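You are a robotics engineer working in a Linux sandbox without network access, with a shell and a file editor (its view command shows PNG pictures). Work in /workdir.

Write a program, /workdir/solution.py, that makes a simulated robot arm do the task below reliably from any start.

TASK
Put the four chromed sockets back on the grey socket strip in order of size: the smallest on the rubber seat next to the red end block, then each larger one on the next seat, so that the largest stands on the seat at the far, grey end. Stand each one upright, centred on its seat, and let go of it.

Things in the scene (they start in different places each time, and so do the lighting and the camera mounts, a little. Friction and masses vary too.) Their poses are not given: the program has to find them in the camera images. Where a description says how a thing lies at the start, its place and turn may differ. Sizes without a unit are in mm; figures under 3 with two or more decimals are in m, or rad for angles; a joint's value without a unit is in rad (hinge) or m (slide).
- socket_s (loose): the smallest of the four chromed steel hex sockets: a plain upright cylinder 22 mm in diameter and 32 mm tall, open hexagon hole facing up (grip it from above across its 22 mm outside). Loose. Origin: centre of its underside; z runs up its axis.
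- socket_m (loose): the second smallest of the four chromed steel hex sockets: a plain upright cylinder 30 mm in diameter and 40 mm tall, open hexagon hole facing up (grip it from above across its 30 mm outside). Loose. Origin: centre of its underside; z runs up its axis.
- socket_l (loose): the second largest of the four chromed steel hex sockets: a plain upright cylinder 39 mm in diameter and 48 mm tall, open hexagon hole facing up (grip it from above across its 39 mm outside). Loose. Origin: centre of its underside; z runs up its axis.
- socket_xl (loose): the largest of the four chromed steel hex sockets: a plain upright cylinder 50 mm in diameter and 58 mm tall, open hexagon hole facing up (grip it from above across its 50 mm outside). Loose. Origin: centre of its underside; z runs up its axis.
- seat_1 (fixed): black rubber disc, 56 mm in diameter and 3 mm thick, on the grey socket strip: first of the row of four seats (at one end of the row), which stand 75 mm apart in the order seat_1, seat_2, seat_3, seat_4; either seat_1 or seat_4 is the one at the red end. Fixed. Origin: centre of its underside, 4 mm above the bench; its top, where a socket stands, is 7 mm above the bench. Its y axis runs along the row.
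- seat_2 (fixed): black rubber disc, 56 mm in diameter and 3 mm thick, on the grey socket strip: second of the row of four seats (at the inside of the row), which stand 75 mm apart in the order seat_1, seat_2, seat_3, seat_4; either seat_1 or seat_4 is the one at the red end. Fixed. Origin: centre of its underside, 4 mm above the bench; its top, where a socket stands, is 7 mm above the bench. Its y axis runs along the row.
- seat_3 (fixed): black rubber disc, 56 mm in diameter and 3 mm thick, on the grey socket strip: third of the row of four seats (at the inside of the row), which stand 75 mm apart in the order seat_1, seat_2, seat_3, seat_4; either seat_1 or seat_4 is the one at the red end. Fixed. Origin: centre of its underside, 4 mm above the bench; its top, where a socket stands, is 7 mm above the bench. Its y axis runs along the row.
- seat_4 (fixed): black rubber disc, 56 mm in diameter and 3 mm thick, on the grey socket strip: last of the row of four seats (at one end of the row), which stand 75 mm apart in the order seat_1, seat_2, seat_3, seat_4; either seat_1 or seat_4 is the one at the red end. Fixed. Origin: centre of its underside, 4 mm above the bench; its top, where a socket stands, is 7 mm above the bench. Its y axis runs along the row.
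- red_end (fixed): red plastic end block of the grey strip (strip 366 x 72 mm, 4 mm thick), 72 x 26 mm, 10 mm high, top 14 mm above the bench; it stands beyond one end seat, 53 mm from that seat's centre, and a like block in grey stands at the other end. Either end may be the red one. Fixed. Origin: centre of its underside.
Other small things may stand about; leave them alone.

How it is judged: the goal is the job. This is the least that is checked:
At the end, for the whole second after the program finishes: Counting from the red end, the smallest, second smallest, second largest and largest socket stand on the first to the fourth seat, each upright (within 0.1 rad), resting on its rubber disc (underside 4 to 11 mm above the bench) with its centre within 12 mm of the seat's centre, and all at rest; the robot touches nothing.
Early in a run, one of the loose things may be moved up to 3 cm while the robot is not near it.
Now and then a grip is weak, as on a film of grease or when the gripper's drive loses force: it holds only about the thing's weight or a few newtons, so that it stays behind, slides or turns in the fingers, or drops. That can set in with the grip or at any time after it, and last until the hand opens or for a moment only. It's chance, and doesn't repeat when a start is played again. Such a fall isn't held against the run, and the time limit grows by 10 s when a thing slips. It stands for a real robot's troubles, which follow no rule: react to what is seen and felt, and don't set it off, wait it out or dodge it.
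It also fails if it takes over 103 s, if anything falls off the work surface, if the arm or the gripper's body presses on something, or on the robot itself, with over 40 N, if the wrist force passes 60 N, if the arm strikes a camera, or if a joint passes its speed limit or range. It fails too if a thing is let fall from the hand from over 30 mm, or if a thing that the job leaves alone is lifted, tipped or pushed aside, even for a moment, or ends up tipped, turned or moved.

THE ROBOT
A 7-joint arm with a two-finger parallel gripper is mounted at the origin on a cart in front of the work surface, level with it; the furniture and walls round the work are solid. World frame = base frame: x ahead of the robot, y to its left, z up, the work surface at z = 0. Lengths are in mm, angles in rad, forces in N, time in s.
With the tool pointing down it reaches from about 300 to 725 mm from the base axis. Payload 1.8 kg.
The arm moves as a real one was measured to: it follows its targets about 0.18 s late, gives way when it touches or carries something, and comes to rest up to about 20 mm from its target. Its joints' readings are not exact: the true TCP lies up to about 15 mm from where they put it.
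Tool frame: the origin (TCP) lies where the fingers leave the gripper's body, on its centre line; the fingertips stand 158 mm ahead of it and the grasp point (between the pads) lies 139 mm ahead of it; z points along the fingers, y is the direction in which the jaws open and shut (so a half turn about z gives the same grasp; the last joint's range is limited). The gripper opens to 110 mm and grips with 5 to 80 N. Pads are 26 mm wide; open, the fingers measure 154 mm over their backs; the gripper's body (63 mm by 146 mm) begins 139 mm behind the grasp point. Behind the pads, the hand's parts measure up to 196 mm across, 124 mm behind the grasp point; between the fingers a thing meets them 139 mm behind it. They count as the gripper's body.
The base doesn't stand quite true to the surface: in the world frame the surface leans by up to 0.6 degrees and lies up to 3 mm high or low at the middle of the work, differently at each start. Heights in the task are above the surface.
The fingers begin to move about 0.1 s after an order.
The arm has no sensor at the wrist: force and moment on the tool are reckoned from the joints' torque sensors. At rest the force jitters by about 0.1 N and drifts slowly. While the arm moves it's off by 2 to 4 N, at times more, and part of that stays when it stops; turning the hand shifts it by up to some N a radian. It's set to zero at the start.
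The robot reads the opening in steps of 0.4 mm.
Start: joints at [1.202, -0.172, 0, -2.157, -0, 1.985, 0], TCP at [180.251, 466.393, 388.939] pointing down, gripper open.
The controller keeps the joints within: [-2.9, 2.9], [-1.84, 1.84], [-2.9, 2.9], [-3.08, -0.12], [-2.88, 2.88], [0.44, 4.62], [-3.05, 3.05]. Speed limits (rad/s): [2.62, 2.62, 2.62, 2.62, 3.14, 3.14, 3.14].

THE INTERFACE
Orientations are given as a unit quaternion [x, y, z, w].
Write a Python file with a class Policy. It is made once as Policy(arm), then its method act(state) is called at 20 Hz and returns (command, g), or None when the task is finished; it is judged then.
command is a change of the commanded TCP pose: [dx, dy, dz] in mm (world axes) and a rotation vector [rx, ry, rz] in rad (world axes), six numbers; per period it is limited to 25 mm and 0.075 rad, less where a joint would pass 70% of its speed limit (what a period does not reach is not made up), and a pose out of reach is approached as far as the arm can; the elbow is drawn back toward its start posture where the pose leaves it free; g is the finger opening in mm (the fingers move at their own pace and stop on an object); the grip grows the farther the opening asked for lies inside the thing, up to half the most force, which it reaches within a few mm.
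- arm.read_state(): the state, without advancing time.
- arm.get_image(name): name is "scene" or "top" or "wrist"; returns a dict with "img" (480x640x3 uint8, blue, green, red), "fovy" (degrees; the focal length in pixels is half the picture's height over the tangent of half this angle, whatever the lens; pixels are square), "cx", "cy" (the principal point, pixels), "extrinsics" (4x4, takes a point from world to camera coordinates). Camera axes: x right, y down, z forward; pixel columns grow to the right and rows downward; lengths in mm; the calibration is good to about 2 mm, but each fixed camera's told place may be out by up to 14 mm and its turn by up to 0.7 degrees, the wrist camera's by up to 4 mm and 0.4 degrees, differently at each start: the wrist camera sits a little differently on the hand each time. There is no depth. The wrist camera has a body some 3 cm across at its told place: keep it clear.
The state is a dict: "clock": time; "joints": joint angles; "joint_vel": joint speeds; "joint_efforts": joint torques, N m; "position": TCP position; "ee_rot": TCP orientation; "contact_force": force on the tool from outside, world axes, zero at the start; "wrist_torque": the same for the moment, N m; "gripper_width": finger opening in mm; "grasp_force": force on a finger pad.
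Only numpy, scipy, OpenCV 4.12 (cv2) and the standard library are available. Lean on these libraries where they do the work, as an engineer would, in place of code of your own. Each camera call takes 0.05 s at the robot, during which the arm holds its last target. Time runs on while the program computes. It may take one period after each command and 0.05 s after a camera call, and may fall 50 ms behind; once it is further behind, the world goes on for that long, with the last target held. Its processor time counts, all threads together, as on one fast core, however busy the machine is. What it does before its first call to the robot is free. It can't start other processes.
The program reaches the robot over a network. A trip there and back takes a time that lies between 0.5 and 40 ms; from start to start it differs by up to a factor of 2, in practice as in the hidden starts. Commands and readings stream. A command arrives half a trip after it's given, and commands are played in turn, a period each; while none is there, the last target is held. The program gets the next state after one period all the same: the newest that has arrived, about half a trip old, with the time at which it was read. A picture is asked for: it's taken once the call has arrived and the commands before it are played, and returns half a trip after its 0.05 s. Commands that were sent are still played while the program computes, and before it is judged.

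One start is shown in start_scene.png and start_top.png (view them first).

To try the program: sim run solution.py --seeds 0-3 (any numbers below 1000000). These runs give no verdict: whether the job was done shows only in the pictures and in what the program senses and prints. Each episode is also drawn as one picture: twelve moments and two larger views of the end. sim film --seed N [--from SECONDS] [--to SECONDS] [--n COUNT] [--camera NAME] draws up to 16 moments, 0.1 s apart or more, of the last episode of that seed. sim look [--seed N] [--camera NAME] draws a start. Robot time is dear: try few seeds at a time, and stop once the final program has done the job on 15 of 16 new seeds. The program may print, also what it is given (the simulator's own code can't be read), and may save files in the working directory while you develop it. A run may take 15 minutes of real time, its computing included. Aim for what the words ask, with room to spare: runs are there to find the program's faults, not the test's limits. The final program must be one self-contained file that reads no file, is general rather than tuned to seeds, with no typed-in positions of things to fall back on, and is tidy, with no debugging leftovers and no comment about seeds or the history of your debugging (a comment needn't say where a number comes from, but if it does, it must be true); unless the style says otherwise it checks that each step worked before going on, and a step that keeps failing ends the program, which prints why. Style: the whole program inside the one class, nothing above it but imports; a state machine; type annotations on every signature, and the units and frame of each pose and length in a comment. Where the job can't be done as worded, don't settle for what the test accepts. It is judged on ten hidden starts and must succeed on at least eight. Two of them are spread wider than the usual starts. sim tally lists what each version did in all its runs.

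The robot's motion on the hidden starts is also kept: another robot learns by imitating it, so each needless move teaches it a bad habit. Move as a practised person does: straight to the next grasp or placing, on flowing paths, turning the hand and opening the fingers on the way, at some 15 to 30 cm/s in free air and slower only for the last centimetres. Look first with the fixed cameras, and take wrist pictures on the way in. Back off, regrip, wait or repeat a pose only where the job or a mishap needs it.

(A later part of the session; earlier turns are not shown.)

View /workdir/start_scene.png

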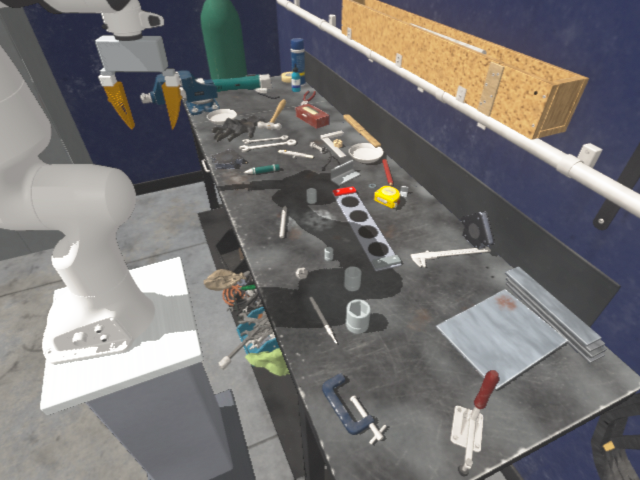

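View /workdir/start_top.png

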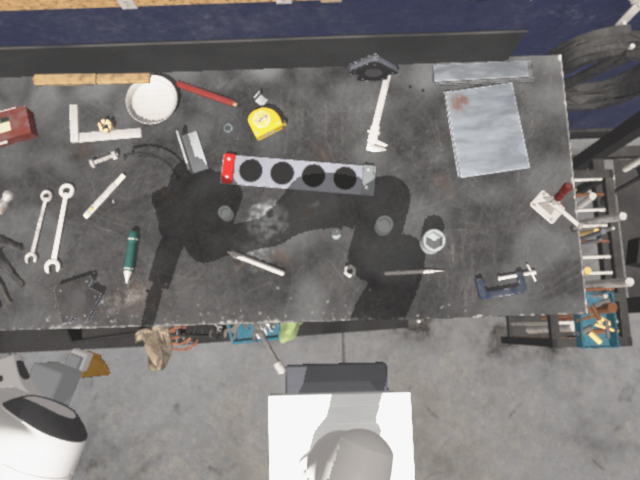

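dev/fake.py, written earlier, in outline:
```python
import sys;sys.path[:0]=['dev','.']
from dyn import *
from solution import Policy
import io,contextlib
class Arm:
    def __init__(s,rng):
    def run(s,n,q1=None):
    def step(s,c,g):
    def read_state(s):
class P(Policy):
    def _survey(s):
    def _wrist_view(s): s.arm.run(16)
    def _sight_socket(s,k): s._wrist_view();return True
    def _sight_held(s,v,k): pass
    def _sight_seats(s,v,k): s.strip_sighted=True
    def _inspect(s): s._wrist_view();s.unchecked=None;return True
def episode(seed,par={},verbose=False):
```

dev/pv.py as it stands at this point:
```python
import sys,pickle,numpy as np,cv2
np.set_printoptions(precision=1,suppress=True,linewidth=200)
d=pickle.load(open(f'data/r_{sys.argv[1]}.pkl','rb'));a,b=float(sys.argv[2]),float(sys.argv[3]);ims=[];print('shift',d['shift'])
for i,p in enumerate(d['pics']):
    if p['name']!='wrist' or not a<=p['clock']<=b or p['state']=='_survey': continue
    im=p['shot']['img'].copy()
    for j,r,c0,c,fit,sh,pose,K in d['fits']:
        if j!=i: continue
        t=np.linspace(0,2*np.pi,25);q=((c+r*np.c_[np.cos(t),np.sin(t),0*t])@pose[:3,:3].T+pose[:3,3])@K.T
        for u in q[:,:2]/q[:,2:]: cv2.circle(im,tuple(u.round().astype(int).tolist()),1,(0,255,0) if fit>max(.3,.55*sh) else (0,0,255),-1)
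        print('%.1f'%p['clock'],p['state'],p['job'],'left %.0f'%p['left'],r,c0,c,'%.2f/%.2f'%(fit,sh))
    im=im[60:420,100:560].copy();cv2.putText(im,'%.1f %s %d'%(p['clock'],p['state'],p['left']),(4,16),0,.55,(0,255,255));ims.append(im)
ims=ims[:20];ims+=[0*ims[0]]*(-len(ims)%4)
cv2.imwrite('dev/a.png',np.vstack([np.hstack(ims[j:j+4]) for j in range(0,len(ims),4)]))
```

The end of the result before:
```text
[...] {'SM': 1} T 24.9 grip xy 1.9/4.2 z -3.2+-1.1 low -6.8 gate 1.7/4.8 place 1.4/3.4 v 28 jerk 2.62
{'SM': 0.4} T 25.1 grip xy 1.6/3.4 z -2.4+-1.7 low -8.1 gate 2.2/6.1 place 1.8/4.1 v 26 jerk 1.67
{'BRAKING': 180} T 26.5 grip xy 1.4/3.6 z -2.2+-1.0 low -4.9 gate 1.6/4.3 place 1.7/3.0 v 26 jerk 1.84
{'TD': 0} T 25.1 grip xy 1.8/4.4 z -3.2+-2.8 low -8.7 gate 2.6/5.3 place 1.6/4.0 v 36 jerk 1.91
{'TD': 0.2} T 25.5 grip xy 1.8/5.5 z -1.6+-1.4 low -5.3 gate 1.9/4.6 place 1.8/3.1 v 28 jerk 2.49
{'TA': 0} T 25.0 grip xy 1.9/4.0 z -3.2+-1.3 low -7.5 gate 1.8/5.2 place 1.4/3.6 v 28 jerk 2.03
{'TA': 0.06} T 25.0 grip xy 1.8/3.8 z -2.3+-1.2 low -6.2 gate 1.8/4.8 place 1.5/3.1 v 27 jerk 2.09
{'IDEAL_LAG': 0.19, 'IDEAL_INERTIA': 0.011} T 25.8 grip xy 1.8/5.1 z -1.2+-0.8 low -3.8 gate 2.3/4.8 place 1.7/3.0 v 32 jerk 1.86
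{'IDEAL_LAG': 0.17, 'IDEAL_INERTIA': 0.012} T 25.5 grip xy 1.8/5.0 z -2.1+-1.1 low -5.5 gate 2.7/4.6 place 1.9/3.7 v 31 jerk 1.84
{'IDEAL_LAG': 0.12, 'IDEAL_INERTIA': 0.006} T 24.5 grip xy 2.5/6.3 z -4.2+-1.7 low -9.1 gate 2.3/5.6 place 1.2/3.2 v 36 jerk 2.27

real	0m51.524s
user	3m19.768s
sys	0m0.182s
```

```bash
cd /workdir; cat > dev/cem.py <<'E'
import sys;sys.path.insert(0,'dev')
from fake import *
from multiprocessing import Pool
N=dict(KP=(.3,.15),KI=(1.3,.5),KF=(3,1.5),TD=(.13,.04),SM=(.6,.15),V0=(.025,.008),FS=(.95,.1),LS=(1,.15),MS=(.6,.4),MASS=(8,2),IDEAL_LAG=(.18,.02),IDEAL_INERTIA=(.01,.002),BRAKING=(230,30))
def cost(a):
    x,off=a;par=dict(zip(N,x));par['TA']=0;par['SM']=min(par['SM'],1)
    r=[episode(s+off,par) for s in range(6)];G=np.vstack([x[1] for x in r]);PL=np.vstack([x[2] for x in r]);q=lambda a:np.mean(np.abs(a)**3)**(1/3)
    return q(G[:,0])+.5*q(G[:,1])+.6*q(G[:,2])+.5*q(G[:,3])+1.3*q(PL[:,0])+.4*np.mean([x[0] for x in r])+1.2*np.mean([x[3] for x in r])
if __name__=='__main__':
    m,s=np.array(list(N.values())).T;rng=np.random.default_rng(0);P=Pool(4)
    for it in range(9):
        X=np.abs(m+s*rng.normal(size=(40,len(m))));c=np.array(P.map(cost,[(x,it*6) for x in X]));E=X[np.argsort(c)[:10]];m=E.mean(0);s=.6*s+.4*E.std(0)
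        print(c.min().round(2),np.median(c).round(2),{k:round(float(v),3) for k,v in zip(N,m)},flush=True)
    print(ev(dict(zip(N,m),TA=0),16))
E
export OMP_NUM_THREADS=1; time python3 dev/cem.py; for s in 1 2; do python3 dev/pv.py $s 12 60 | grep -v ' 28.0 ' | head -70; done
```

View /workdir/dev/a.png

```text
18.62 21.81 {'KP': 0.351, 'KI': 1.024, 'KF': 2.546, 'TD': 0.127, 'SM': 0.589, 'V0': 0.027, 'FS': 0.923, 'LS': 0.89, 'MS': 0.487, 'MASS': 7.857, 'IDEAL_LAG': 0.194, 'IDEAL_INERTIA': 0.01, 'BRAKING': 223.468}
17.62 18.8 {'KP': 0.283, 'KI': 0.826, 'KF': 2.871, 'TD': 0.127, 'SM': 0.637, 'V0': 0.025, 'FS': 0.921, 'LS': 0.918, 'MS': 0.295, 'MASS': 8.194, 'IDEAL_LAG': 0.19, 'IDEAL_INERTIA': 0.009, 'BRAKING': 213.235}
16.94 17.99 {'KP': 0.289, 'KI': 0.688, 'KF': 3.091, 'TD': 0.119, 'SM': 0.646, 'V0': 0.026, 'FS': 0.908, 'LS': 0.933, 'MS': 0.264, 'MASS': 8.766, 'IDEAL_LAG': 0.185, 'IDEAL_INERTIA': 0.007, 'BRAKING': 218.015}
16.79 18.47 {'KP': 0.269, 'KI': 0.377, 'KF': 3.416, 'TD': 0.118, 'SM': 0.643, 'V0': 0.026, 'FS': 0.897, 'LS': 0.888, 'MS': 0.289, 'MASS': 8.59, 'IDEAL_LAG': 0.184, 'IDEAL_INERTIA': 0.006, 'BRAKING': 211.145}
16.56 17.7 {'KP': 0.286, 'KI': 0.289, 'KF': 3.619, 'TD': 0.112, 'SM': 0.62, 'V0': 0.024, 'FS': 0.843, 'LS': 0.956, 'MS': 0.244, 'MASS': 7.709, 'IDEAL_LAG': 0.185, 'IDEAL_INERTIA': 0.007, 'BRAKING': 214.833}
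16.25 16.97 {'KP': 0.289, 'KI': 0.34, 'KF': 3.857, 'TD': 0.108, 'SM': 0.572, 'V0': 0.025, 'FS': 0.817, 'LS': 0.923, 'MS': 0.164, 'MASS': 7.782, 'IDEAL_LAG': 0.183, 'IDEAL_INERTIA': 0.008, 'BRAKING': 224.44}
17.11 18.09 {'KP': 0.349, 'KI': 0.235, 'KF': 4.336, 'TD': 0.117, 'SM': 0.543, 'V0': 0.026, 'FS': 0.842, 'LS': 0.943, 'MS': 0.107, 'MASS': 7.681, 'IDEAL_LAG': 0.179, 'IDEAL_INERTIA': 0.009, 'BRAKING': 236.401}
16.82 17.57 {'KP': 0.359, 'KI': 0.197, 'KF': 5.304, 'TD': 0.109, 'SM': 0.526, 'V0': 0.028, 'FS': 0.825, 'LS': 0.933, 'MS': 0.128, 'MASS': 7.387, 'IDEAL_LAG': 0.182, 'IDEAL_INERTIA': 0.009, 'BRAKING': 230.393}
16.12 16.45 {'KP': 0.359, 'KI': 0.297, 'KF': 5.311, 'TD': 0.119, 'SM': 0.497, 'V0': 0.027, 'FS': 0.814, 'LS': 0.915, 'MS': 0.134, 'MASS': 7.404, 'IDEAL_LAG': 0.179, 'IDEAL_INERTIA': 0.009, 'BRAKING': 245.585}
{'KP': np.float64(0.3592114872576192), 'KI': np.float64(0.2973025359612146), 'KF': np.float64(5.311313359543228), 'TD': np.float64(0.11927179431401762), 'SM': np.float64(0.49712898026865665), 'V0': np.float64(0.027306289313942113), 'FS': np.float64(0.813863520433458), 'LS': np.float64(0.914734703849563), 'MS': np.float64(0.13387279282763023), 'MASS': np.float64(7.404084872752556), 'IDEAL_LAG': np.float64(0.178883395223067), 'IDEAL_INERTIA': np.float64(0.00894980279706939), 'BRAKING': np.float64(245.58524441402756), 'TA': 0} T 25.8 grip xy 1.4/3.9 z 0.4+-0.6 low -2.1 gate 1.1/2.7 place 1.0/2.8 v 31 jerk 1.56
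shift [-2.7  0.3  0.5]
12.5 _search 0 left 1 11.0 [648.2  32.3  41.9] [648.7  32.8  42.8] 0.86/1.00
12.6 _reach 0 left 106 11.0 [648.7  32.8  42.8] [649.1  33.   44.2] 0.94/1.00
12.8 _reach 0 left 102 11.0 [649.1  33.   44.2] [649.3  33.3  44.6] 0.93/1.00
13.1 _reach 0 left 60 11.0 [649.3  34.3  44.6] [649.1  33.9  44.5] 0.92/1.00
14.6 _carry 0 left 45 11.0 [   8.     0.  -131.5] [   7.7    0.2 -131.6] 0.39/0.39
15.9 _reach 1 left 343 11.0 [638.9  41.2  40.7] [639.5  41.   42.6] 0.81/0.88
16.6 _reach 1 left 167 15.0 [ 503.4 -175.3   41.7] [ 503.5 -174.7   42. ] 0.26/0.40
16.6 _reach 1 left 167 15.0 [ 496.4 -128.3   41.7] [ 496.4 -128.3   41.7] 0.00/1.00
16.9 _reach 1 left 102 15.0 [ 503.4 -174.3   41.7] [ 503.8 -174.6   42.1] 0.28/0.54
16.9 _reach 1 left 102 15.0 [ 507.4 -127.3   41.7] [ 507.5 -127.2   41.7] 0.15/1.00
17.2 _reach 1 left 60 15.0 [ 503.4 -173.3   41.7] [ 502.8 -172.9   40.8] 0.64/1.00
24.1 _reach 2 left 482 15.0 [631.2 -38.3  48.1] [631.7 -39.1  48. ] 0.74/1.00
25.0 _search 1 left 1 15.0 [578.7  97.9  48. ] [578.2  98.6  47.5] 0.19/1.00
25.0 _search 1 left 1 15.0 [644.7  38.9  48. ] [644.3  39.4  47.9] 0.36/1.00
25.2 _search 1 left -0 15.0 [666.7  57.9  48. ] [666.7  57.7  48.1] 0.29/1.00
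25.2 _search 1 left -0 15.0 [ 724.7 -104.1   48. ] [ 724.9 -103.7   47.7] 0.32/1.00
25.3 _search 1 left -0 15.0 [ 724.7 -103.1   48. ] [ 724.8 -103.2   47.7] 0.28/1.00
25.3 _search 1 left -0 15.0 [644.7  39.9  48. ] [644.1  39.8  48.5] 0.38/1.00
25.4 _search 1 left -0 15.0 [576.7  95.9  48. ] [577.6  96.1  49.4] 0.21/1.00
25.4 _search 1 left -0 15.0 [644.7  39.9  48. ] [644.9  39.7  48.3] 0.39/1.00
shift [1.1 0.9 1.9]
12.5 _carry 1 left 488 15.0 [   2.     0.  -143.3] [   2.1    0.2 -142.8] 0.44/0.49
14.0 _carry 1 left 115 15.0 [   2.1    0.2 -142.8] [   1.2    0.  -146.2] 0.49/0.50
14.3 _carry 1 left 57 15.0 [   1.2    0.  -146.2] [   0.9    0.1 -146.9] 0.47/0.50
16.3 _reach 2 left 329 15.0 [592.9  58.5  45.5] [592.   58.9  45. ] 0.50/0.88
17.2 _search 1 left 0 15.0 [594.   62.9  45. ] [593.9  63.   46.9] 0.64/0.96
17.3 _reach 1 left 111 15.0 [593.9  63.   46.9] [594.4  62.5  48.3] 0.76/1.00
17.5 _reach 1 left 102 15.0 [594.4  62.5  48.3] [594.8  62.5  50.1] 0.89/1.00
17.9 _reach 1 left 55 15.0 [595.8  64.5  50.1] [595.   63.6  50.7] 0.75/1.00
21.1 _reach 2 left 353 15.0 [602.3  69.3  47.4] [604.1  70.1  52. ] 1.00/1.00
22.0 _search 1 left 1 15.0 [604.1  67.1  52. ] [604.7  67.3  52.6] 0.93/1.00
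22.2 _reach 1 left 101 15.0 [604.7  67.3  52.6] [604.9  67.3  52.7] 0.90/1.00
22.6 _reach 1 left 56 15.0 [604.9  68.3  52.7] [605.2  68.2  52.4] 0.85/1.00
24.0 _carry 1 left 50 15.0 [   9.     1.  -130.5] [   9.3    0.3 -131.7] 0.51/0.51
25.3 _reach 2 left 328 15.0 [590.3  68.3  47.4] [590.6  68.6  47.2] 0.75/1.00
26.0 _reach 2 left 167 19.5 [516.4 302.1  48.4] [515.4 303.5  47.1] 0.76/1.00
26.3 _reach 2 left 102 19.5 [516.4 303.5  47.1] [516.2 303.3  46.9] 0.72/1.00
26.6 _reach 2 left 60 19.5 [516.2 302.3  46.9] [516.8 302.6  50.2] 0.86/0.96
33.5 _search 2 left 1 19.5 [535.8 299.6  50.2] [536.4 299.8  53.5] 0.88/1.00
33.6 _reach 2 left 125 19.5 [536.4 299.8  53.5] [536.6 299.9  54. ] 0.81/1.00
33.9 _reach 2 left 99 19.5 [536.6 299.9  54. ] [537.1 300.1  54.8] 0.85/1.00
34.2 _reach 2 left 58 19.5 [537.1 299.1  54.8] [536.6 299.5  53.8] 0.78/1.00
35.9 _carry 2 left 350 19.5 [   2.     0.  -126.5] [   1.2    0.2 -129.4] 0.46/0.53
36.9 _carry 2 left 112 19.5 [   1.2    0.2 -129.4] [   0.6   -0.1 -131.4] 0.54/0.54
37.3 _carry 2 left 55 19.5 [   0.6   -0.1 -131.4] [   0.8    0.1 -130.8] 0.50/0.54
43.5 _reach 3 left 418 19.5 [576.5 -11.   53.8] [576.3 -10.5  54.8] 0.54/0.86
44.6 _reach 3 left 169 25.0 [388.3 208.1  56.8] [388.1 207.8  56.7] 0.39/0.39
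44.9 _reach 3 left 103 25.0 [388.1 208.8  56.7] [388.7 209.5  58.7] 0.44/0.57
45.2 _reach 3 left 62 25.0 [389.7 208.5  58.7] [390.  208.8  61.5] 0.82/1.00
47.4 _carry 3 left 395 25.0 [   9.    1. -121.] [   9.8   -0.3 -123.4] 0.61/0.62
48.5 _carry 3 left 104 25.0 [   9.8   -0.3 -123.4] [   9.8   -0.1 -123.7] 0.60/0.64
48.9 _carry 3 left 58 25.0 [   9.8    0.9 -123.7] [   9.6   -0.1 -124.7] 0.61/0.64
50.3 _leave 3 left 78 25.0 [557.4 -83.8  63. ] [558.  -83.4  64.2] 0.68/1.00

real	10m22.339s
user	34m25.954s
sys	0m0.325s
```

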